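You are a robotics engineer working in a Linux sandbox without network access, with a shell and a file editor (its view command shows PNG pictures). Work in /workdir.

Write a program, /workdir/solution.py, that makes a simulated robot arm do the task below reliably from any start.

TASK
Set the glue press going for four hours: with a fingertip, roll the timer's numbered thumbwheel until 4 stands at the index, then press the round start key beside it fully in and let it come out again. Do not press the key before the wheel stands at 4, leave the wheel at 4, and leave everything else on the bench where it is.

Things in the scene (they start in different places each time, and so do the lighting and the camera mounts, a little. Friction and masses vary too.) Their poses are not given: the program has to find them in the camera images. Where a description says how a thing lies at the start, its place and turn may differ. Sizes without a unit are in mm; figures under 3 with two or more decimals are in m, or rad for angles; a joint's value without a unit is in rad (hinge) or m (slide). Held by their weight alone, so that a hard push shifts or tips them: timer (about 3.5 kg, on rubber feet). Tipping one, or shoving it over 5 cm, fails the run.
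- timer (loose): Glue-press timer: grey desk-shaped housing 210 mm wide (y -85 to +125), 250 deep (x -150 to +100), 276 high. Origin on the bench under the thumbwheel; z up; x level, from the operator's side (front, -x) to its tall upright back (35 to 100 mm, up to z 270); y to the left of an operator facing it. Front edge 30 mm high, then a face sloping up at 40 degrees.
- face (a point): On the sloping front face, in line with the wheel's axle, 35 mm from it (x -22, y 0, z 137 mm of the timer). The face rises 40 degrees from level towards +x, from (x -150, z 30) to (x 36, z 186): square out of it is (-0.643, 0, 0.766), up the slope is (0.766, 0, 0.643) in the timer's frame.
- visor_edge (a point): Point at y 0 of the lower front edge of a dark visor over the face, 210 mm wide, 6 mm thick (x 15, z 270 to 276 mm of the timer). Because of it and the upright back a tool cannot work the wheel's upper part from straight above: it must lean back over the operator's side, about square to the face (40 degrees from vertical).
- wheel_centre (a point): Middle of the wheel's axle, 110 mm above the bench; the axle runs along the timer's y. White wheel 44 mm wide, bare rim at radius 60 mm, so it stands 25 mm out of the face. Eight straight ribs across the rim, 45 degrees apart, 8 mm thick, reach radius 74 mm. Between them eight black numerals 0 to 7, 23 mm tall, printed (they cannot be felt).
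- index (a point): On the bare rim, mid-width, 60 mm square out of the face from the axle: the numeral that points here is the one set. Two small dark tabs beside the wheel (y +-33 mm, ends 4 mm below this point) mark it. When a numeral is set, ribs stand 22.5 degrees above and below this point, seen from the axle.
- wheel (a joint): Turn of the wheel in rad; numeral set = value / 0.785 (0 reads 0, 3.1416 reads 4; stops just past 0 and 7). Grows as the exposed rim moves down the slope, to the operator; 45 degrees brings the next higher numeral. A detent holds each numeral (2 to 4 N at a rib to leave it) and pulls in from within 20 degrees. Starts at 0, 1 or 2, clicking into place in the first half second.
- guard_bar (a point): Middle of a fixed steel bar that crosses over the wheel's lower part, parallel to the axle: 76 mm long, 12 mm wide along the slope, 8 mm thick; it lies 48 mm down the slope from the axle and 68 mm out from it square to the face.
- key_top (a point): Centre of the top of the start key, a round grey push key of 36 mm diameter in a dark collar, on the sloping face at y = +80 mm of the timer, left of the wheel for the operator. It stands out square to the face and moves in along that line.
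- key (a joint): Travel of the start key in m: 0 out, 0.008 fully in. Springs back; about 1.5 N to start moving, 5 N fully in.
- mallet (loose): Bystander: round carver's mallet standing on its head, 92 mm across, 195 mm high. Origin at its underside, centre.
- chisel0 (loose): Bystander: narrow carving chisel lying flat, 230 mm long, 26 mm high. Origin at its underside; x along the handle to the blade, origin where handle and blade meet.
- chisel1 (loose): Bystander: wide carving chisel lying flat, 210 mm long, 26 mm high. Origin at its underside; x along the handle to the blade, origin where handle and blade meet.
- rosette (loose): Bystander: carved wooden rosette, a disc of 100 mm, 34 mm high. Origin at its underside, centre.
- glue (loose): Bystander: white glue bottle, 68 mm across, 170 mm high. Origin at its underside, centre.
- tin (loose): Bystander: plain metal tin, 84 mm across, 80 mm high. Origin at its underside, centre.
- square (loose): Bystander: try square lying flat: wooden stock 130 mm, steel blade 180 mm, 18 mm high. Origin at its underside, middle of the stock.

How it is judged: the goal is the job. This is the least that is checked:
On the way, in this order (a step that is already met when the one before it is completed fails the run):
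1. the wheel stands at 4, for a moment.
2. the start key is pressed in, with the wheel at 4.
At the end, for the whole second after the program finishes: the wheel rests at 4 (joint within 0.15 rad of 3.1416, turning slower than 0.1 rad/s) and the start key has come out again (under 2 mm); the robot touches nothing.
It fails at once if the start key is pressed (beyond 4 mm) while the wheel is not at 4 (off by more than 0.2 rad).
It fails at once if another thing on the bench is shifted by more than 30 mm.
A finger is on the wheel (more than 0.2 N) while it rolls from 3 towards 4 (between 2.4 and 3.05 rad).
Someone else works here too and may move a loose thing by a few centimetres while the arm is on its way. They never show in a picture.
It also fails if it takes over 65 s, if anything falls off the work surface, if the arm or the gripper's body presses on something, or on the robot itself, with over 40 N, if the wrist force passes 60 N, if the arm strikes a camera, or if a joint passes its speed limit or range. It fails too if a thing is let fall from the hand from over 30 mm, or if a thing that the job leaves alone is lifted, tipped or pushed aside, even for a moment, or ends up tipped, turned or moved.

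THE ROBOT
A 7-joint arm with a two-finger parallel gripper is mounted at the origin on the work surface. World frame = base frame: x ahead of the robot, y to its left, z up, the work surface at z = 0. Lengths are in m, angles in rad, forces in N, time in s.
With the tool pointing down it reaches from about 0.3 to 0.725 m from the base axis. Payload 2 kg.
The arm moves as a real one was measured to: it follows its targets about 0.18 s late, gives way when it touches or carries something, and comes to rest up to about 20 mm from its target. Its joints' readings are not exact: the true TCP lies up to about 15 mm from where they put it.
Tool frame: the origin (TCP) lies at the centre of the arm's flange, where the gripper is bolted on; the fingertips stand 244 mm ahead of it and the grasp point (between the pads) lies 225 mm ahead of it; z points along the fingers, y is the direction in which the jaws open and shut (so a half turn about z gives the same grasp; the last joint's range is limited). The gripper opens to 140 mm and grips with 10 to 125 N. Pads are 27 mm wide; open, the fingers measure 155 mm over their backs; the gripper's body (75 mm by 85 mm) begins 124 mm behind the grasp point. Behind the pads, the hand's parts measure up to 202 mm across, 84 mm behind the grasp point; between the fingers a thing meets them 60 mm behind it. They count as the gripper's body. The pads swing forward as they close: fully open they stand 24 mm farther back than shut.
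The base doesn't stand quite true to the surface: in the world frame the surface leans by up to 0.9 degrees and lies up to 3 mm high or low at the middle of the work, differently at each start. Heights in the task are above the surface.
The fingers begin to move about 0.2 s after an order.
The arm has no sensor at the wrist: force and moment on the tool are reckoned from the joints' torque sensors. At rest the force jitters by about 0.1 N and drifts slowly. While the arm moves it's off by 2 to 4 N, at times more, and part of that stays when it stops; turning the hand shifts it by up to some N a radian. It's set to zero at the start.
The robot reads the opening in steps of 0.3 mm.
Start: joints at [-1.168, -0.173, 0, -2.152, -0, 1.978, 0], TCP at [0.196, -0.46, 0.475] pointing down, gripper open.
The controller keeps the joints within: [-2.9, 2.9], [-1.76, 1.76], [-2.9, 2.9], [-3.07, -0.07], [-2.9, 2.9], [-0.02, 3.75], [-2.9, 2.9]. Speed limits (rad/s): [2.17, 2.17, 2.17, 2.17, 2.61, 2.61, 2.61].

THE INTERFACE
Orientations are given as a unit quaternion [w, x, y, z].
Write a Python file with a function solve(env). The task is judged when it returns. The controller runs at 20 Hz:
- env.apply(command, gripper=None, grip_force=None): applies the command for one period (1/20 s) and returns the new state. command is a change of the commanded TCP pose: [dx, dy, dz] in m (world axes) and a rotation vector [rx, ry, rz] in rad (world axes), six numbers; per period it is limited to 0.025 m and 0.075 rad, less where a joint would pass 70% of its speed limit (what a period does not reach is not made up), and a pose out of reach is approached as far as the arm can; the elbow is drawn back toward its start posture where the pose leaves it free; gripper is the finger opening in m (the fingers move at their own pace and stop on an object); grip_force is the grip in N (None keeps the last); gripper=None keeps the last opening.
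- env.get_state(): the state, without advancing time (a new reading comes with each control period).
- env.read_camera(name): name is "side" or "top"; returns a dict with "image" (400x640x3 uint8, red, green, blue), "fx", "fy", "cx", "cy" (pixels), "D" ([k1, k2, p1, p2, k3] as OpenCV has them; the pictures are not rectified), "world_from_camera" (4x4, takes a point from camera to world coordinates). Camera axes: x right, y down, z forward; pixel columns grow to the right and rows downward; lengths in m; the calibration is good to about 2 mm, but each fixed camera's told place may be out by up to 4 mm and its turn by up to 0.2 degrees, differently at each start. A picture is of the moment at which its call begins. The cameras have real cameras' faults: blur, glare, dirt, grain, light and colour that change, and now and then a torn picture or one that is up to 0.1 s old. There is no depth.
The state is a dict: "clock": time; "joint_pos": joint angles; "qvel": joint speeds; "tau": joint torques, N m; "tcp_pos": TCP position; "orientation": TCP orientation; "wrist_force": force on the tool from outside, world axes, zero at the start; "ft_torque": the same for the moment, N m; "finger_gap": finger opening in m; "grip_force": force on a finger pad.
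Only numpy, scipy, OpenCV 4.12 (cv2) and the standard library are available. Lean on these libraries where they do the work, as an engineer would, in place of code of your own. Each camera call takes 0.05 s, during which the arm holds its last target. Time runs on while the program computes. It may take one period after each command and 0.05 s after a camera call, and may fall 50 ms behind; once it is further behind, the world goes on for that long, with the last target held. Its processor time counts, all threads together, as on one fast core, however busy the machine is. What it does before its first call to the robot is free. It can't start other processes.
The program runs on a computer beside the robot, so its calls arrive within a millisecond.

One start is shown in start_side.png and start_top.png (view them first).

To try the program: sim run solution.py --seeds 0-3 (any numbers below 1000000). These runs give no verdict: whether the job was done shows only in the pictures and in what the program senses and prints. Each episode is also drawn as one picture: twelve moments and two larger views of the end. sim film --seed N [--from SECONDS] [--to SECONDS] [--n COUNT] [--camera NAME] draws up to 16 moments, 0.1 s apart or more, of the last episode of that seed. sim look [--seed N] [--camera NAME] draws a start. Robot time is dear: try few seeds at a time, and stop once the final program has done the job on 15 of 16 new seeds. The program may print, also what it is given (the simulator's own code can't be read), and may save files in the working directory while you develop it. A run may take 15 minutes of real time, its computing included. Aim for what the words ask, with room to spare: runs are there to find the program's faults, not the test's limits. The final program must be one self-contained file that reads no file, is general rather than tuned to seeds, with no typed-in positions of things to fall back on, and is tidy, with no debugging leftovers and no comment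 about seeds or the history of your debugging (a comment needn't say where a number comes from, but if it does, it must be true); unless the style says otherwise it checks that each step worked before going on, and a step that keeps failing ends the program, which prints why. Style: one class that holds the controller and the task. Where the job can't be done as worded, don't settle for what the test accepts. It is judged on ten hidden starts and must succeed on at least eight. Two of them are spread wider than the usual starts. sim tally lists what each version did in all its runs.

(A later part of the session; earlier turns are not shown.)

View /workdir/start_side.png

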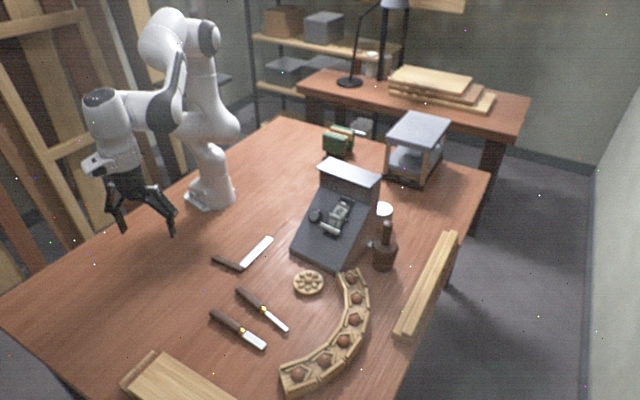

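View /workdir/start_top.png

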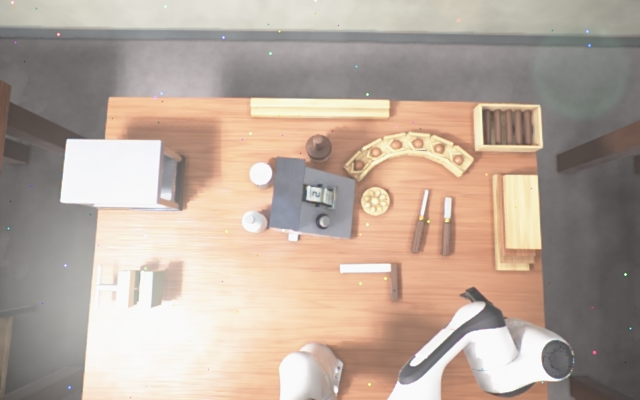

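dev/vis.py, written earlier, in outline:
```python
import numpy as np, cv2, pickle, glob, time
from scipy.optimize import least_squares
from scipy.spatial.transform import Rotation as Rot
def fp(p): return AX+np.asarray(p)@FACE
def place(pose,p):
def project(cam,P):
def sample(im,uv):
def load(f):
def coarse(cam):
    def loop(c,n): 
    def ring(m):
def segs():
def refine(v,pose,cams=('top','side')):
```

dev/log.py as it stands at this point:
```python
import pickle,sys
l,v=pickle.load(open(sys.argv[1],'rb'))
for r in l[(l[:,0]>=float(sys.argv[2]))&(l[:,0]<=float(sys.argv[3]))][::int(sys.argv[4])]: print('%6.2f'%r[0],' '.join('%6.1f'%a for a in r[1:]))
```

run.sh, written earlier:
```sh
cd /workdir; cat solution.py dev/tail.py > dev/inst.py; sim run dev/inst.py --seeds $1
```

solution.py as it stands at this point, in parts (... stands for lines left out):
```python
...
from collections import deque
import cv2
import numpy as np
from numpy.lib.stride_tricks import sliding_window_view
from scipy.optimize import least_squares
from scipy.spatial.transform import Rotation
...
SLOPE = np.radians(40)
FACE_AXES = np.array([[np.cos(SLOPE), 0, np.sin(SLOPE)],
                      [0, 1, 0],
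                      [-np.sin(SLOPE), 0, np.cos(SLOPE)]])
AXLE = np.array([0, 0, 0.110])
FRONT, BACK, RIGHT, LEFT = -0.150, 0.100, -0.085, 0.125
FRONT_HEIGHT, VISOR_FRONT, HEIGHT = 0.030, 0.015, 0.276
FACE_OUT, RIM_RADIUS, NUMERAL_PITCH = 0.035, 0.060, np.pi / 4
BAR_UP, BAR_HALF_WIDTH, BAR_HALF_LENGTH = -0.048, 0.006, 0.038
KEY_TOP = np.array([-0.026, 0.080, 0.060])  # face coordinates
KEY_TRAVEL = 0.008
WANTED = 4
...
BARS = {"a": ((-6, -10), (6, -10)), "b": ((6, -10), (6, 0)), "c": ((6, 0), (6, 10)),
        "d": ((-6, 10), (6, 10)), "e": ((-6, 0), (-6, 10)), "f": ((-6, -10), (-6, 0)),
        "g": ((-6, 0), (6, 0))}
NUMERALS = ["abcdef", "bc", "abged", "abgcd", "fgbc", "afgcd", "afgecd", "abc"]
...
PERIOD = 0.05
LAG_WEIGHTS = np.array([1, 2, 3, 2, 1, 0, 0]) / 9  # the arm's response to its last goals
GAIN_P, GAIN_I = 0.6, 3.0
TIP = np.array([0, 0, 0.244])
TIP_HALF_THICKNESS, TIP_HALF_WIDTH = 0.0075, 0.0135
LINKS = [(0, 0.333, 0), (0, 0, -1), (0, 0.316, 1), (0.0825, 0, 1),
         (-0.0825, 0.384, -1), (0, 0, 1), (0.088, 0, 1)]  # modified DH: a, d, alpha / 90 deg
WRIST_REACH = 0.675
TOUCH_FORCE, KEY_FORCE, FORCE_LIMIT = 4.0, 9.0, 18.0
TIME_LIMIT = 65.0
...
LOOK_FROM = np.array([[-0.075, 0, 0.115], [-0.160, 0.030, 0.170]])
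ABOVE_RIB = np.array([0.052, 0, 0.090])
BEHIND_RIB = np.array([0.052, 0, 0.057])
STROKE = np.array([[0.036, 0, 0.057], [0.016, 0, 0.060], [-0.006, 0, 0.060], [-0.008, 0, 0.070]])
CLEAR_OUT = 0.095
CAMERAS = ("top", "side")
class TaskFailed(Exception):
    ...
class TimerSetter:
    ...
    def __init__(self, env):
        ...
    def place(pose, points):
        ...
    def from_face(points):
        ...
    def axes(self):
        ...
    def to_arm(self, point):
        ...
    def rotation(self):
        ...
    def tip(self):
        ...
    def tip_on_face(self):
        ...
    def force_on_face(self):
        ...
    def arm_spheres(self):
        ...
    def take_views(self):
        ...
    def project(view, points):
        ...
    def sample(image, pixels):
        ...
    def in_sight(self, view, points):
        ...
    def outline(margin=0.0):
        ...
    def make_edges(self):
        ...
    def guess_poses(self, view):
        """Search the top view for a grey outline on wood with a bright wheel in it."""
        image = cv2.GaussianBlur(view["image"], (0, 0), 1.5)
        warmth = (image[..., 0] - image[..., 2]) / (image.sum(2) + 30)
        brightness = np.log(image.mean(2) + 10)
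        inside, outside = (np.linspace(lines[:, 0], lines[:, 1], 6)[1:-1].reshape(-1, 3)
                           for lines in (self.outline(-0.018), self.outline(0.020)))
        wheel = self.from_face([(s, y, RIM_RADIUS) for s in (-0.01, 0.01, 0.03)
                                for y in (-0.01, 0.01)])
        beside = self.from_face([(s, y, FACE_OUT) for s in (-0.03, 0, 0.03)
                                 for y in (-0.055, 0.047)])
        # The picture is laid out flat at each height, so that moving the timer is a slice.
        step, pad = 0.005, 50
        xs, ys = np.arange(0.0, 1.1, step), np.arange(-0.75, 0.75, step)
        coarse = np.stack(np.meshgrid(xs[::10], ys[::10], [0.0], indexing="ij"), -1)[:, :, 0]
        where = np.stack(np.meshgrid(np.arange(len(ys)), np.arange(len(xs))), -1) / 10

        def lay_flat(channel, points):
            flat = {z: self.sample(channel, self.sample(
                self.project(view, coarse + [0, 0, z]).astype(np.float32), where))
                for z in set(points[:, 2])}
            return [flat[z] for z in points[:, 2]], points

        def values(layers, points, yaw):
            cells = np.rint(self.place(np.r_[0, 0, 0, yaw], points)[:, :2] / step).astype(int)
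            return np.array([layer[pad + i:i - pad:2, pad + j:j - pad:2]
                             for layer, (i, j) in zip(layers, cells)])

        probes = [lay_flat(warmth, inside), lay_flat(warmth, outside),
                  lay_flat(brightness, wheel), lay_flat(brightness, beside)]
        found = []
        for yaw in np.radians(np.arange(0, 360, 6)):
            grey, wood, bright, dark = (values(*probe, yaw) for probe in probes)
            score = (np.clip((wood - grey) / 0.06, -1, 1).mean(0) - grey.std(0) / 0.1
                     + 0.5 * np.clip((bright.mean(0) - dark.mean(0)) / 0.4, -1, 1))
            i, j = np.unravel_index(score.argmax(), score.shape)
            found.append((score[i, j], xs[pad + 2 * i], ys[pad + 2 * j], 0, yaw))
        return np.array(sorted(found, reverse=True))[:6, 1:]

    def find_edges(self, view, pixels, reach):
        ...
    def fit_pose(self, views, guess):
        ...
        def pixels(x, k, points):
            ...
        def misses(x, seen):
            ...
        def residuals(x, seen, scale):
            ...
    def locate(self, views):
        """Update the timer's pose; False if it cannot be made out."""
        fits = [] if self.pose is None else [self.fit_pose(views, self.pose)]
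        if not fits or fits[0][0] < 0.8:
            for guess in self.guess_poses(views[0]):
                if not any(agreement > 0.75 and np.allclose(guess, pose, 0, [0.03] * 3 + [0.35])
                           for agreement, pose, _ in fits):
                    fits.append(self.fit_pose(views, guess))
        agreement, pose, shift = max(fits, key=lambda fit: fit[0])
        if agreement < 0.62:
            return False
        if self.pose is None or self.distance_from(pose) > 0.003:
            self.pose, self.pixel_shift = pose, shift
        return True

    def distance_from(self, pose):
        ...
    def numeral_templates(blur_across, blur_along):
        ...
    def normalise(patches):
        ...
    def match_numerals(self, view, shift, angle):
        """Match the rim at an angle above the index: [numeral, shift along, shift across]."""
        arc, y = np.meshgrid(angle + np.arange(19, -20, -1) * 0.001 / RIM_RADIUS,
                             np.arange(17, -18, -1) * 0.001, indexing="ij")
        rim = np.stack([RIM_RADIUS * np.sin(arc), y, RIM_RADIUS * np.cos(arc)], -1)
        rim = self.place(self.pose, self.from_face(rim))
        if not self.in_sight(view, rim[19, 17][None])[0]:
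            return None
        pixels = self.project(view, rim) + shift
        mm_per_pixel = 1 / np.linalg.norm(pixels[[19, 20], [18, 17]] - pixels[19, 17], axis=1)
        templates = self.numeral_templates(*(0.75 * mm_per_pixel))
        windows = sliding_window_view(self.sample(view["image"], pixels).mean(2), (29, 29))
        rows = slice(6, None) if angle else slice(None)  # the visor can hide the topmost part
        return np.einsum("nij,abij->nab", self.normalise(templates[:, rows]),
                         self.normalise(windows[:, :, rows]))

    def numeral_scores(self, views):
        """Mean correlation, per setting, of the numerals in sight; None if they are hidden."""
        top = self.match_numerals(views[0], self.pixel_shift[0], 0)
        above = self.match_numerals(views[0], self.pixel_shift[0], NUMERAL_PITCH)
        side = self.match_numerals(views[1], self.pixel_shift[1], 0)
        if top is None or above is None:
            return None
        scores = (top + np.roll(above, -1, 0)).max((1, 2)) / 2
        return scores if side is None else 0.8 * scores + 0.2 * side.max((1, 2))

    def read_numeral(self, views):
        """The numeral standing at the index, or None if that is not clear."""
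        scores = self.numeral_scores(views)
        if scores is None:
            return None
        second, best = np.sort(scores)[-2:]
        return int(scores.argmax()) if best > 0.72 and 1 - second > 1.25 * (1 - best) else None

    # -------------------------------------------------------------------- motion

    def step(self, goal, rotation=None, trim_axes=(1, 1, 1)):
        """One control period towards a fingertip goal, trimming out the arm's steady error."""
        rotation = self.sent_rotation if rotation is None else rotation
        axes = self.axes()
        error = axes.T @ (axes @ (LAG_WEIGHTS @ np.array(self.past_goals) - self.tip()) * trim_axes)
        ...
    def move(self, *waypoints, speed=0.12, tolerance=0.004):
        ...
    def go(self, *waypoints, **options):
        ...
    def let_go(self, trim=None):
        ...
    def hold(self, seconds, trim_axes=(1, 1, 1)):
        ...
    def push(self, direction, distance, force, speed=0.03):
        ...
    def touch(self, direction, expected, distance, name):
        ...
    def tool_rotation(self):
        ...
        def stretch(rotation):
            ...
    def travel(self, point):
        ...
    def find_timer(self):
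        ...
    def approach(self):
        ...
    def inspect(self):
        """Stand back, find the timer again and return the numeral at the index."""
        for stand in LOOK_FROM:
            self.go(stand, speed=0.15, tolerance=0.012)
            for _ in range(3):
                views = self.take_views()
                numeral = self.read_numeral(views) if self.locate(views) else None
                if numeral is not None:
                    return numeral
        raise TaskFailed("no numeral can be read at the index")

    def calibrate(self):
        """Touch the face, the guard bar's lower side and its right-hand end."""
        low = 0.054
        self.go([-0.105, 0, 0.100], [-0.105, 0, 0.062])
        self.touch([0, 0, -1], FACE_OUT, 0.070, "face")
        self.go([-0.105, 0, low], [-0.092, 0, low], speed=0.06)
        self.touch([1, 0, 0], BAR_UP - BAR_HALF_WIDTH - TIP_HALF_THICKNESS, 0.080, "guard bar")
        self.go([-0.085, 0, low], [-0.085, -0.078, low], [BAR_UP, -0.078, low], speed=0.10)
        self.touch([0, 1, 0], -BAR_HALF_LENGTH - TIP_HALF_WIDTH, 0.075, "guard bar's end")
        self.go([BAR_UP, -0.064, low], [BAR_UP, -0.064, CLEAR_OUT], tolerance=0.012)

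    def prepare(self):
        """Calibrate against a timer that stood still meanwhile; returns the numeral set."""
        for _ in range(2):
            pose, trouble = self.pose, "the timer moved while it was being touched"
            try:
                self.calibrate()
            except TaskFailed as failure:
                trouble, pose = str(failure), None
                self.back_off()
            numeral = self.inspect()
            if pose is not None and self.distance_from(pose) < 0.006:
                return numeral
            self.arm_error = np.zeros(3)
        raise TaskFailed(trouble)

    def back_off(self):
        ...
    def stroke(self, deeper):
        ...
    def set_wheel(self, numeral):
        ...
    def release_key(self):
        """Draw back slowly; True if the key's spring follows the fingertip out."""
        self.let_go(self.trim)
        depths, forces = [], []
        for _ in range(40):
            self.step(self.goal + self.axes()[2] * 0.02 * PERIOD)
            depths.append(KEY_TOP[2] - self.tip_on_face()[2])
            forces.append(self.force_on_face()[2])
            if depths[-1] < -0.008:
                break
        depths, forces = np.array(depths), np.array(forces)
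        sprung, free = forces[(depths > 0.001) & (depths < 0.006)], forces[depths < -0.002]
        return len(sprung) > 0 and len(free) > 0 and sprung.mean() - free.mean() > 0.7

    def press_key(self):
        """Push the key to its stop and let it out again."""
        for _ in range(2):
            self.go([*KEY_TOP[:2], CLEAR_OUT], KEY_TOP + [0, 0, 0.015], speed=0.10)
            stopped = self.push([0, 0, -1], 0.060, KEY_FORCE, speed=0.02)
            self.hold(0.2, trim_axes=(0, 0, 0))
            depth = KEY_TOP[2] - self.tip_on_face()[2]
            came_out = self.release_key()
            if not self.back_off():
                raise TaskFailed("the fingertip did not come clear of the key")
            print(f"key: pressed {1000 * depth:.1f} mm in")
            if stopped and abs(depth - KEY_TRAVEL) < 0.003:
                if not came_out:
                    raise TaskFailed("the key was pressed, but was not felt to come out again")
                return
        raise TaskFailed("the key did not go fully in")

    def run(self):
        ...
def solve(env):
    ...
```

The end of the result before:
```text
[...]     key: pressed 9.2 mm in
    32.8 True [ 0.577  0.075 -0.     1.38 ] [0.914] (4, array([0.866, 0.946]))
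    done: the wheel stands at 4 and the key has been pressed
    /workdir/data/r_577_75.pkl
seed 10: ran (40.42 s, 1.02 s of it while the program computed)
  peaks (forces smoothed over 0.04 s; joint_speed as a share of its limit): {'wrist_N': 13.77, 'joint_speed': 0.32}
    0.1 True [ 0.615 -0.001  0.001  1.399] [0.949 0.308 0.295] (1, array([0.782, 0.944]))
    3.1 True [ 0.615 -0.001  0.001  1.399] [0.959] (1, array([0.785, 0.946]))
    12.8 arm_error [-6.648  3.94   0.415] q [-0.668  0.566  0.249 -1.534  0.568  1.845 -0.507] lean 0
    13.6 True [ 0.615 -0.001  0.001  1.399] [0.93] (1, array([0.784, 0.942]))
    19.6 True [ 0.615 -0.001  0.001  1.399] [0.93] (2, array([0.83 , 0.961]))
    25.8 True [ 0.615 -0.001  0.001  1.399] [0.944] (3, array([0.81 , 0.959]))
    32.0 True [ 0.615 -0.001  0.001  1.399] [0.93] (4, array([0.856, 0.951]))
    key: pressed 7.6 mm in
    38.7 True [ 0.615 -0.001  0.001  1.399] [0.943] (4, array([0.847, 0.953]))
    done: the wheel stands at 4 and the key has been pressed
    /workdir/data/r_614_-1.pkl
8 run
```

```bash
cd /workdir; cat > dev/v2.py <<'E'
from vis import *
import sys
rows=[]
for f in sys.argv[1:]:
    l,V=pickle.load(open(f,'rb'))
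    for k in (0,1):
        r=[]
        for v,pose,sh,st in [V[0],V[1],V[2],V[-1]]:
            o=(project(v[k],place(pose,fp([0,0,.06])))-28).astype(int)
            r.append(cv2.resize(v[k]['image'][o[1]:o[1]+56,o[0]:o[0]+56,::-1],None,fx=8,fy=8,interpolation=cv2.INTER_CUBIC))
        rows.append(np.hstack(r))
cv2.imwrite('pics/z.png',np.vstack(rows))
E
python3 dev/v2.py data/r_562_135.pkl data/r_584_20.pkl; sim film --seed 7 --from 0 --to 1.2 --n 4 --camera top
```

View /workdir/pics/z.png

```text
picture: /workdir/pics/part_1_7.png
```

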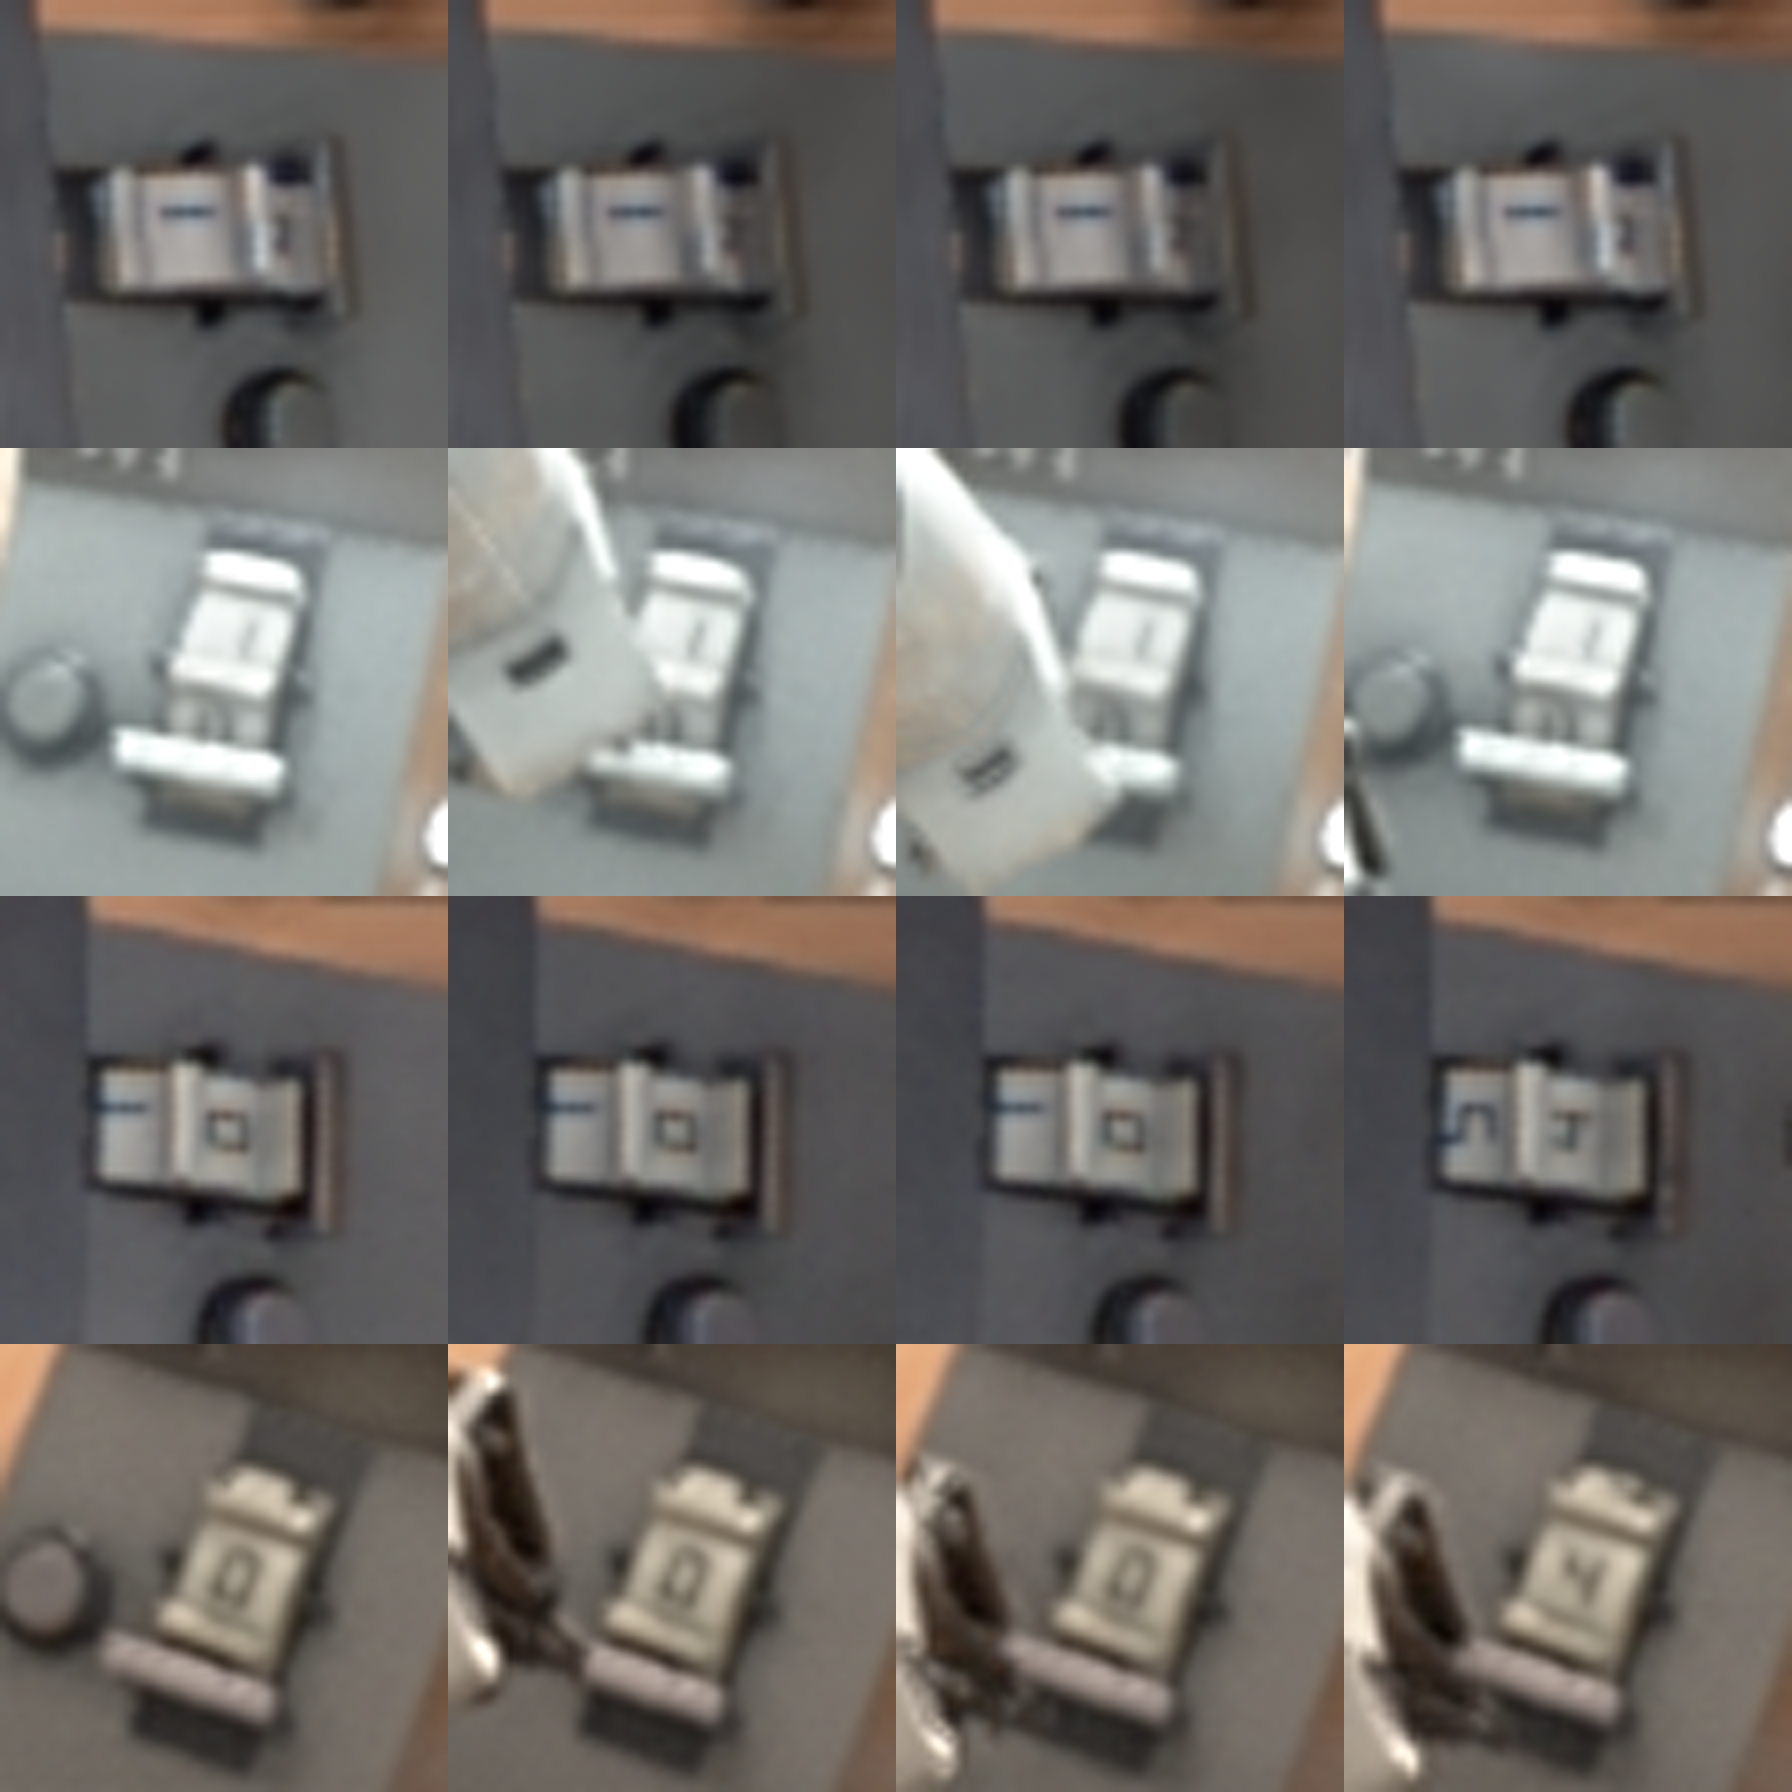

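```bash
cd /workdir; python3 - <<'E'
s=open('solution.py').read()
def R(a,b):
    global s
    assert s.count(a)==1,a
    s=s.replace(a,b)
a=s.index("    def numeral_scores"); b=s.index("    # -------------------------------------------------------------------- motion")
s=s[:a]+'''    def numeral_scores(self, views, angle=0.0):
        """How well each numeral matches at an angle above the index; None if it is hidden."""
        top, side = (self.match_numerals(view, shift, angle)
                     for view, shift in zip(views, self.pixel_shift))
        if top is None:
            return None
        if angle == 0:  # the next higher numeral shows from above as well
            above = self.match_numerals(views[0], self.pixel_shift[0], NUMERAL_PITCH)
            if above is None:
                return None
            top = (top + np.roll(above, -1, 0)) / 2
        scores = top.max((1, 2))
        return scores if side is None else 0.8 * scores + 0.2 * side.max((1, 2))

    def read_wheel(self, views):
        """The numeral at the index, a half if the wheel hangs between two, or None if unclear."""
        for short_of in (0, 0.5):
            scores = self.numeral_scores(views, short_of * NUMERAL_PITCH)
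            if scores is None:
                return None
            second, best = np.sort(scores)[-2:]
            if best > 0.77 and 1 - second > 1.2 * (1 - best):
                return int(scores.argmax()) - short_of
        return None

'''+s[b:]
R("self.read_numeral(views)","self.read_wheel(views)")
R("rows = slice(6, None) if angle else slice(None)  # the visor can hide the topmost part",
  "rows = slice(6 if angle >= NUMERAL_PITCH else 0, None)  # the visor can hide the very top")
R("agreement < 0.62","agreement < 0.6")
R("[-0.085, -0.078, low], [BAR_UP, -0.078, low]","[-0.085, -0.075, low], [BAR_UP, -0.075, low]")
R('''returns the numeral set."""
        for _ in range(2):
''','''returns the numeral set."""
        self.inspect()
        for _ in range(2):
''')
a=s.index("        depths, forces = [], []"); b=s.index("    def press_key")
s=s[:a]+'''        bottom, track = self.tip_on_face()[2], []
        for _ in range(40):
            self.step(self.goal + self.axes()[2] * 0.02 * PERIOD)
            track.append((self.tip_on_face()[2] - bottom, self.force_on_face()[2]))
            if track[-1][0] > 2 * KEY_TRAVEL:
                break
        rise, force = np.array(track).T
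        sprung = force[(rise > 0.25 * KEY_TRAVEL) & (rise < 0.8 * KEY_TRAVEL)]
        free = force[rise > 1.25 * KEY_TRAVEL]
        return len(sprung) > 0 and len(free) > 0 and sprung.mean() - free.mean() > 0.7

'''+s[b:]
R("abs(depth - KEY_TRAVEL) < 0.003","-0.003 < depth - KEY_TRAVEL < 0.005")
open('solution.py','w').write(s)
E
cat > dev/off2.py <<'E'
import sys; sys.path.insert(0,'/workdir')
from solution import *
import pickle,glob
np.set_printoptions(suppress=True,precision=2,linewidth=200)
class Env:
    def __init__(s,st): s.st=st
    def get_state(s): return s.st
for f in sorted(glob.glob('data/r_*.pkl')):
    l,V=pickle.load(open(f,'rb')); o=[]
    for v,pose,sh,st in V:
        v=[{**a,'image':a['image'].astype('float32')} for a in v]
        t=TimerSetter(Env(st)); t.pose,t.pixel_shift=pose,sh
        o.append('%s(%.2f/%.2f)'%(t.read_wheel(v),t.numeral_scores(v).max(),t.numeral_scores(v,np.pi/8).max()))
    # moved-timer recovery on the hand-occluded views
    e=[]
    rng=np.random.default_rng(0)
    for v,pose,sh,st in V[1:3]:
      v=[{**a,'image':a['image'].astype('float32')} for a in v]
      for k in range(4):
        a=rng.uniform(0,7); r=rng.uniform(.008,.05); t=TimerSetter(Env(st)); t.pose,t.pixel_shift=pose+[r*np.cos(a),r*np.sin(a),0,rng.uniform(-.2,.2)],sh
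        ok=t.locate(v); e.append(t.distance_from(pose)*1e3 if ok else -1)
    print(f[5:],*o,np.array(e))
E
python3 dev/off2.py
```

```text
r_445_264.pkl 1(0.93/0.67) 1(0.93/0.62) 1(0.93/0.62) 2(0.95/0.61) 3(0.95/0.56) 4(0.93/0.59) 4(0.93/0.57) [0.14 0.12 0.22 0.52 0.44 0.34 0.23 0.34]
r_510_128.pkl 2(0.96/0.50) 2(0.96/0.51) 2(0.96/0.51) 3(0.95/0.46) 4(0.95/0.49) 4(0.95/0.49) [0.49 0.58 1.3  0.73 0.57 0.1  0.51 0.27]
r_511_74.pkl 0(0.96/0.52) 0(0.95/0.53) 0(0.95/0.55) 1(0.95/0.50) 2(0.96/0.58) 3(0.96/0.57) 4(0.95/0.50) 4(0.95/0.52) [0.66 0.7  1.48 0.7  0.64 0.75 0.86 0.36]
r_524_159.pkl 2(0.97/0.55) 2(0.96/0.53) 2(0.97/0.53) 3(0.97/0.55) 4(0.95/0.48) 4(0.96/0.51) [0.27 0.12 0.13 6.72 0.13 5.38 0.18 0.26]
r_535_213.pkl 2(0.95/0.54) 2(0.96/0.51) 2(0.96/0.52) 3(0.96/0.47) 4(0.95/0.51) 4(0.93/0.51) [0.38 0.12 1.41 0.12 0.39 0.67 0.38 0.67]
r_562_135.pkl 0.5(0.67/0.96) 0.5(0.69/0.95) 0.5(0.71/0.96) 0.5(0.71/0.95) 0.5(0.71/0.95) 0.5(0.67/0.96) 0.5(0.67/0.96) 0.5(0.67/0.96) [0.76 0.43 0.32 0.43 0.31 0.26 0.55 0.26]
r_566_153.pkl 1(0.94/0.50) 1(0.94/0.50) 1(0.93/0.56) 2(0.96/0.61) 3(0.94/0.60) 4(0.94/0.50) 4(0.94/0.53) [0.59 0.55 0.97 3.82 0.54 0.48 0.67 0.45]
r_577_75.pkl 2(0.96/0.54) 2(0.95/0.51) 2(0.96/0.48) 3(0.95/0.48) 4(0.94/0.47) 4(0.95/0.48) [1.03 1.16 1.16 1.16 1.21 1.14 1.72 1.14]
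r_584_20.pkl 0(0.95/0.55) 0(0.95/0.53) 0(0.95/0.54) 1(0.94/0.56) 2(0.95/0.57) 3(0.96/0.53) 4(0.94/0.53) 4(0.94/0.50) [0.69 0.65 1.4  0.65 1.02 2.13 0.89 2.82]
r_589_55.pkl 1(0.92/0.56) 1(0.93/0.60) 1(0.92/0.62) 2(0.94/0.57) 3(0.94/0.51) 4(0.92/0.59) 4(0.92/0.58) [0.16 0.14 0.25 0.46 0.36 0.44 0.53 0.41]
r_614_-1.pkl 1(0.94/0.50) 1(0.95/0.52) 1(0.94/0.50) 2(0.96/0.54) 3(0.96/0.50) 4(0.95/0.51) 4(0.95/0.49) [0.21 0.19 0.19 2.11 0.31 0.42 0.2  0.32]
```

```bash
cd /workdir; python3 - <<'E'
s=open('solution.py').read()
def R(a,b):
    global s
    assert s.count(a)==1,a
    s=s.replace(a,b)
a=s.index("        for short_of in (0, 0.5):"); b=s.index("    # -------------------------------------------------------------------- motion")
s=s[:a]+'''        whole, half = self.numeral_scores(views), self.numeral_scores(views, NUMERAL_PITCH / 2)
        if whole is None or half is None:
            return None
        scores, short_of = (whole, 0) if whole.max() > half.max() else (half, 0.5)
        second, best = np.sort(scores)[-2:]
        if best < 0.75 or 1 - second < 1.2 * (1 - best):
            return None
        return int(scores.argmax()) - short_of

'''+s[b:]
R("agreement, pose, shift = max(","agreement, pose, _ = max(")
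R("            self.pose, self.pixel_shift = pose, shift\n","            _, self.pose, self.pixel_shift = self.fit_pose(views, pose)\n")
a=s.index("        # The picture is laid out flat"); b=s.index("        probes = [lay_flat")
s=s[:a]+'''        # The picture is laid out flat at each probe's height, so that trying every place on
        # the bench is a slice. The pad leaves room for the probes around each place.
        step, pad, sparse = 0.005, 50, 10
        xs, ys = np.arange(0.0, 1.1, step), np.arange(-0.75, 0.75, step)
        nodes = np.stack(np.meshgrid(xs[::sparse], ys[::sparse], 0, indexing="ij"), -1)[:, :, 0]
        between = np.stack(np.meshgrid(np.arange(len(ys)), np.arange(len(xs))), -1) / sparse

        def lay_flat(channel, points):
            flat = {}
            for z in set(points[:, 2]):
                pixels = self.project(view, nodes + [0, 0, z]).astype(np.float32)
                flat[z] = self.sample(channel, self.sample(pixels, between))
            return [flat[z] for z in points[:, 2]], points

        def values(layers, points, yaw):
            cells = np.rint(self.place(np.r_[0, 0, 0, yaw], points)[:, :2] / step).astype(int)
            return np.array([layer[pad + i:i - pad:2, pad + j:j - pad:2]
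                             for layer, (i, j) in zip(layers, cells)])

'''+s[b:]
open('solution.py','w').write(s)
E
python3 dev/off2.py | sed 's/([^)]*)//g'
cat solution.py dev/tail.py > dev/stress.py; cat >> dev/stress.py <<'E'
WRIST_REACH=0.3
_U=TimerSetter
class TimerSetter(_U):
    n=0
    def find_timer(s):
        super().find_timer(); s.n+=1
        if s.n==1: s.pose=s.pose+[.03,-.03,0,.15]
E
sim run dev/stress.py --seeds 3 | grep -v drawn;  bash dev/run.sh 7
```

```text
r_445_264.pkl 1 1 1 2 3 4 4 [0.02 0.16 0.06 0.17 0.33 0.26 0.17 0.26]
r_510_128.pkl 2 2 2 3 4 4 [0.33 0.42 0.56 0.37 0.53 0.52 0.6  0.42]
r_511_74.pkl 0 0 0 1 2 3 4 4 [0.72 0.69 0.53 0.69 0.74 0.74 0.69 0.74]
r_524_159.pkl 2 2 2 3 4 4 [0.16 0.25 0.21 0.23 0.14 0.19 0.12 0.11]
r_535_213.pkl 2 2 2 3 4 4 [0.1  0.13 0.23 0.13 0.55 0.7  0.67 0.7 ]
r_562_135.pkl 0.5 0.5 0.5 0.5 0.5 0.5 0.5 0.5 [0.65 0.7  0.77 0.7  0.17 0.26 0.16 0.26]
r_566_153.pkl 1 1 1 2 3 4 4 [0.59 0.53 0.52 0.64 0.51 0.43 0.42 0.48]
r_577_75.pkl 2 2 2 3 4 4 [1.03 1.09 1.09 1.09 1.43 1.51 1.48 1.51]
r_584_20.pkl 0 0 0 1 2 3 4 4 [0.65 0.56 0.62 0.56 0.76 0.84 0.81 0.82]
r_589_55.pkl 1 1 1 2 3 4 4 [0.08 0.14 0.15 0.08 0.44 0.41 0.48 0.42]
r_614_-1.pkl 1 1 1 2 3 4 4 [0.18 0.21 0.21 0.17 0.25 0.26 0.33 0.28]
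seed 3: ran (50.13 s, 1.52 s of it while the program computed)
  peaks (forces smoothed over 0.04 s; joint_speed as a share of its limit): {'wrist_N': 15.9, 'joint_speed': 0.41}
  printed:
    0.1 True [ 0.584  0.02  -0.003  1.593] [0.91  0.436 0.91 ] (0, array([0.872, 0.953]))
    3.2 True [ 0.584  0.02  -0.003  1.593] [0.324 0.917 0.373 0.917] (0, array([0.867, 0.945]))
    4.6 True [ 0.584  0.02  -0.003  1.593] [0.905] (0, array([0.863, 0.941]))
    5.7 True [ 0.584  0.02  -0.003  1.593] [0.9] (0, array([0.868, 0.94 ]))
    15.0 arm_error [-0.933 -1.537  3.265] q [-0.601  0.286  0.186 -2.023  0.97   2.201 -0.941] lean -24
    15.7 True [ 0.584  0.02  -0.003  1.593] [0.901] (0, array([0.865, 0.939]))
    21.9 True [ 0.584  0.02  -0.003  1.593] [0.914] (1, array([0.807, 0.947]))
    stroke: 0 -> 1
    28.1 True [ 0.584  0.02  -0.003  1.593] [0.9] (2, array([0.817, 0.945]))
    stroke: 1 -> 2
    34.4 True [ 0.584  0.02  -0.003  1.593] [0.9] (3, array([0.811, 0.957]))
    stroke: 2 -> 3
    40.6 True [ 0.584  0.02  -0.003  1.593] [0.9] (4, array([0.833, 0.945]))
    stroke: 3 -> 4
    key: pressed 10.8 mm in
    48.4 True [ 0.584  0.02  -0.003  1.593] [0.914] (4, array([0.826, 0.946]))
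    done: the wheel stands at 4 and the key has been pressed
    /workdir/data/r_583_20.pkl
1 run
seed 7: ran (47.85 s, 2.25 s of it while the program computed)
  peaks (forces smoothed over 0.04 s; joint_speed as a share of its limit): {'wrist_N': 17.99, 'joint_speed': 0.31}
  printed:
    0.1 True [0.562 0.136 0.    1.721] [0.833 0.41  0.449 0.808] (1, array([0.58 , 0.667]))
    3.3 True [0.562 0.136 0.    1.721] [0.8] (1, array([0.57 , 0.688]))
    4.4 True [0.562 0.136 0.    1.721] [0.806] (1, array([0.577, 0.69 ]))
    13.4 arm_error [-4.788  2.993  2.407] q [-0.431  0.536  0.234 -1.569  0.552  1.795 -0.581] lean 0
    14.2 True [0.562 0.136 0.    1.721] [0.779 0.356 0.373] (1, array([0.607, 0.723]))
    19.7 True [0.562 0.136 0.    1.721] [0.809] (1, array([0.791, 0.957]))
    stroke: 0.5 -> 1
    25.9 True [0.562 0.136 0.    1.721] [0.797 0.345 0.373] (2, array([0.816, 0.962]))
    stroke: 1 -> 2
    32.4 True [0.562 0.136 0.    1.721] [0.797 0.362 0.305] (3, array([0.837, 0.96 ]))
    stroke: 2 -> 3
    38.8 True [0.562 0.136 0.    1.721] [0.797 0.328 0.356] (4, array([0.848, 0.96 ]))
    stroke: 3 -> 4
    key: pressed 10.1 mm in
    46.2 True [0.562 0.136 0.    1.721] [0.8] (4, array([0.841, 0.958]))
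    done: the wheel stands at 4 and the key has been pressed
    /workdir/data/r_562_135.pkl
seed 7 drawn, picture: /workdir/pics/film_31_7.png
1 run
```

```bash
cd /workdir; python3 - <<'E'
import pickle,numpy as np
l,v=pickle.load(open('data/r_562_135.pkl','rb'))
f=np.linalg.norm(l[:,7:10],axis=1)
for r in l[f>11]: print(np.round(r,1).tolist())
E
python3 dev/log.py data/r_562_135.pkl 16 19 2;echo;  python3 dev/log.py data/r_562_135.pkl 34.8 38 2
```

```text
[17.7, 36.3, 0.0, 57.0, 47.9, 1.4, 61.7, 4.4, 6.5, 8.0, -1.2, -4.1, -1.8]
[17.8, 34.2, -0.0, 57.3, 46.4, 1.4, 62.7, 5.9, 6.2, 8.3, -1.9, -4.3, -2.5]
[17.8, 32.0, 0.0, 57.6, 44.7, 1.5, 63.7, 5.6, 6.7, 9.3, -2.5, -4.5, -3.4]
[17.9, 29.8, 0.0, 57.9, 42.8, 1.5, 64.7, 6.6, 7.2, 11.8, -3.2, -4.8, -4.4]
[17.9, 27.5, -0.0, 58.3, 40.7, 1.6, 65.8, 7.6, 7.5, 12.8, -3.9, -5.0, -5.6]
[18.0, 25.2, -0.0, 58.6, 38.4, 1.6, 66.9, 6.4, 7.6, 15.3, -4.6, -5.2, -6.9]
[18.0, 22.8, -0.0, 59.0, 35.9, 1.7, 68.0, 7.2, 7.8, 16.4, -5.2, -5.5, -8.3]
[18.1, 35.9, 1.7, 68.6, 33.2, 1.8, 69.1, 6.9, 8.1, 15.7, 0.0, 0.0, 0.0]
[18.1, 35.9, 1.7, 70.2, 32.6, 1.9, 69.4, 6.7, 5.8, 13.6, 0.4, -0.0, -0.2]
[43.1, -26.0, 80.0, 34.0, -25.0, 80.3, 50.2, 3.4, 5.8, 9.3, 3.4, -2.3, 6.6]
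[43.2, -26.0, 80.0, 33.0, -25.0, 80.3, 50.2, 3.5, 6.0, 9.7, 3.2, -2.3, 6.6]
[43.2, -26.0, 80.0, 32.0, -25.0, 80.3, 50.1, 3.6, 6.0, 9.8, 3.1, -2.4, 6.6]
[43.3, -26.0, 80.0, 31.0, -25.0, 80.3, 50.1, 3.5, 6.0, 10.6, 2.9, -2.4, 6.6]
[43.3, -26.0, 80.0, 30.0, -25.0, 80.3, 50.1, 3.6, 6.6, 11.3, 2.8, -2.4, 6.6]
[43.4, -26.0, 80.0, 29.0, -25.0, 80.3, 50.0, 3.7, 7.0, 11.6, 2.6, -2.5, 6.6]
[43.4, -26.0, 80.0, 28.0, -25.0, 80.3, 50.0, 3.4, 6.9, 12.4, 2.5, -2.5, 6.6]
[43.5, -26.0, 80.0, 28.0, -25.0, 80.3, 50.0, 3.7, 7.4, 13.0, 2.5, -2.5, 6.6]
[43.5, -26.0, 80.0, 28.0, -25.0, 80.3, 49.9, 3.6, 7.6, 13.1, 2.5, -2.5, 6.6]
[43.6, -26.0, 80.0, 28.0, -25.0, 80.3, 49.9, 3.4, 7.6, 12.8, 2.5, -2.5, 6.6]
[43.6, -26.0, 80.0, 28.0, -25.0, 80.3, 49.9, 3.6, 8.0, 12.7, 2.5, -2.5, 6.6]
[43.7, -25.0, 80.3, 50.9, -25.0, 80.3, 49.9, 3.6, 7.9, 12.6, 2.5, -2.5, 6.6]
[43.7, -25.0, 80.3, 51.9, -25.1, 80.2, 50.1, 4.4, 6.9, 10.4, 2.5, -2.5, 6.6]
 16.02   52.0    0.0   90.0   46.4    3.7   91.6    0.5    2.3    0.9    0.4    2.8    1.9
 16.12   52.0    0.0   90.0   48.1    3.0   90.0    1.3    2.5   -0.0    1.2    1.7    1.8
 16.22   52.0    0.0   90.0   49.2    2.4   89.4    0.1    1.7   -0.3    2.2    0.9    1.8
 16.32   52.0    0.0   88.6   50.2    2.2   88.9   -0.1    1.5    0.3    2.9    0.2    2.0
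 16.42   52.0    0.0   84.5   50.9    1.9   88.5   -0.5    1.6    1.1    3.4   -0.5    2.4
 16.52   52.0    0.0   78.6   51.6    1.2   87.8    0.4    1.9    0.6    3.7   -1.0    2.7
 16.62   52.0    0.0   71.8   52.5    0.0   85.7   -0.8    2.3    1.8    3.7   -1.3    2.7
 16.72   52.0    0.0   65.2   53.0   -0.6   80.6    0.7    1.5    1.3    3.5   -1.2    2.2
 16.82   52.0    0.0   60.2   53.1   -0.4   73.1   -0.1    1.1    1.1    3.2   -1.0    1.6
 16.92   52.0    0.0   57.4   53.0    0.6   65.2   -0.3    2.4    0.6    2.9   -1.0    1.3
 17.02   52.0    0.0   57.0   52.8    1.6   59.4   -0.4    1.9    0.2    2.6   -1.2    1.5
 17.12   51.7    0.0   57.0   53.3    1.5   58.1    1.5    3.1    2.0    2.3   -1.7    1.8
 17.22   50.6    0.0   57.0   52.9    1.4   58.4    2.6    3.9    3.3    1.9   -2.1    1.6
 17.32   48.9   -0.0   57.0   52.4    1.3   58.7    3.5    5.4    5.0    1.7   -2.5    1.1
 17.42   46.6   -0.0   57.0   52.0    1.3   58.9    3.4    5.4    5.1    1.4   -2.9    0.6
 17.52   43.6    0.0   57.0   51.4    1.3   59.3    3.8    5.0    5.2    0.8   -3.3   -0.0
 17.62   40.2    0.0   57.0   50.2    1.3   60.2    6.3    5.3    6.6   -0.0   -3.7   -0.8
 17.72   36.3    0.0   57.0   47.9    1.4   61.7    4.4    6.5    8.0   -1.2   -4.1   -1.8
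 17.82   32.0    0.0   57.6   44.7    1.5   63.7    5.6    6.7    9.3   -2.5   -4.5   -3.4
 17.92   27.5   -0.0   58.3   40.7    1.6   65.8    7.6    7.5   12.8   -3.9   -5.0   -5.6
 18.02   22.8   -0.0   59.0   35.9    1.7   68.0    7.2    7.8   16.4   -5.2   -5.5   -8.3
 18.12   35.9    1.7   70.2   32.6    1.9   69.4    6.7    5.8   13.6    0.4   -0.0   -0.2
 18.22   35.9    1.7   75.9   33.3    1.9   69.6    3.7    5.6    7.9    1.3   -0.1   -0.6
 18.32   35.9    1.7   83.4   33.7    1.9   69.7    2.2    4.1    4.9    2.0   -0.2   -0.8
 18.42   35.9    1.7   90.3   33.8    1.5   70.1   -0.0    2.2    0.9    2.7   -0.2   -0.2
 18.52   35.9    1.7   94.5   33.3   -0.1   73.1    0.0    1.8   -1.0    3.3   -0.0    2.0
 18.62   35.9    1.7   95.0   33.8   -1.6   79.7    1.4    2.2    0.3    4.1    0.6    5.2
 18.72   35.9    1.7   95.0   34.6   -2.7   87.4    0.8    0.6    1.2    4.6    1.7    8.0
 18.82   33.2    1.7   95.5   34.7   -2.7   93.0    1.1    1.8    1.7    5.0    3.0    9.5
 18.92   25.3    1.5   96.9   34.2   -2.0   95.4    0.2    3.2    1.3    5.3    4.3    9.9

 34.83   52.0    0.0   78.6   51.8    1.0   87.7   -0.1    3.1    1.1    9.8    1.4    8.1
 34.93   52.0    0.0   71.8   52.4    0.0   85.7   -1.7    2.3    1.3    9.8    1.2    8.1
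 35.03   52.0    0.0   65.2   52.7   -0.5   80.8   -0.1    1.0    1.8    9.7    1.2    7.5
 35.13   52.0    0.0   60.2   52.6   -0.2   73.4    0.5    1.3    1.5    9.5    1.4    6.9
 35.23   52.0    0.0   57.4   52.5    0.7   65.4    0.3    1.8   -0.3    9.3    1.4    6.5
 35.33   52.0    0.0   57.0   52.6    1.7   59.5    1.2    1.5    1.3    9.1    1.1    6.6
 35.43   51.7    0.0   57.0   52.7    2.2   57.0   -0.1    2.0    1.2    9.0    0.5    6.9
 35.53   50.6    0.0   57.0   52.6    1.9   57.0    0.1    1.6    1.4    8.8   -0.1    7.1
 35.63   48.9   -0.0   57.0   52.3    1.6   57.2    0.4    1.9    1.6    8.6   -0.7    7.1
 35.73   46.6   -0.0   57.0   51.7    1.4   57.5    0.5    2.0    0.6    8.3   -1.1    7.0
 35.83   43.6    0.0   57.0   50.4    1.2   58.0    0.1    1.4    0.7    7.9   -1.5    6.8
 35.93   40.2    0.0   57.0   48.0    1.1   58.1    0.3    2.3   -0.2    7.4   -1.9    6.5
 36.03   36.3    0.0   57.0   44.8    1.0   57.6    0.4    2.8    1.4    7.0   -2.2    6.2
 36.13   32.0    0.0   57.6   41.0    0.9   56.7    0.5    1.8    1.3    6.6   -2.5    6.1
 36.23   27.5   -0.0   58.3   37.6    0.8   56.1    4.2    2.9    5.5    6.4   -2.8    6.3
 36.33   22.8   -0.0   59.0   37.1    0.7   56.5    5.7    3.7    2.0    5.7   -3.0    6.5
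 36.43   18.0   -0.0   59.7   36.1    0.7   56.9    6.9    3.6    3.0    3.9   -3.2    6.9
 36.53   13.1   -0.0   60.0   32.1    0.8   58.4    5.8    2.8    3.4    1.2   -3.4    7.3
 36.63    8.4    0.0   60.0   24.6    1.0   60.7    4.4    2.6    3.6   -1.5   -3.7    7.3
 36.73    3.8    0.0   60.0   14.8    1.1   62.1    3.0    1.9    3.5   -3.1   -4.0    6.9
 36.83   -0.5   -0.0   60.0    5.4    1.0   61.3    0.8    3.2    2.3   -3.2   -4.3    6.3
 36.93   -4.4   -0.0   60.0   -2.4    0.7   60.9   -0.5    3.1    5.1   -2.0   -4.6    6.0
 37.03   -6.4   -0.0   61.8   -7.4    0.8   60.8   -2.2    3.4    4.5   -0.0   -4.8    5.7
 37.13   -6.9   -0.0   64.7   -9.5    0.4   60.8   -1.6    0.1    1.4    2.0   -5.0    5.5
 37.23   -7.4   -0.0   67.0   -8.4   -1.0   61.2    0.2    1.4    1.1    3.4   -5.0    5.4
 37.33   -7.7   -0.0   68.6   -7.0   -2.6   62.1    0.9    1.9    1.5    3.8   -4.6    5.7
 37.43   -7.9    0.0   69.7   -6.8   -4.0   63.3    1.7    1.7    1.0    3.8   -3.7    6.5
 37.53   -8.0   -0.0   70.0   -7.0   -4.8   64.5    1.5    1.6   -0.1    3.6   -2.4    7.6
 37.63   -7.9   -0.4   72.0   -8.2   -5.1   65.8   -0.3    1.9   -0.1    3.4   -1.0    8.8
 37.73   -7.7   -1.4   77.3   -9.7   -5.1   67.4    0.5    1.1   -0.9    3.6    0.6    9.9
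 37.83   -7.4   -2.8   84.3  -10.2   -4.7   70.2    0.3    2.3    0.4    4.2    2.0   10.7
 37.93   -7.2   -4.0   90.7   -9.5   -4.6   75.3    0.6    1.7    0.1    4.9    3.2   11.4
```

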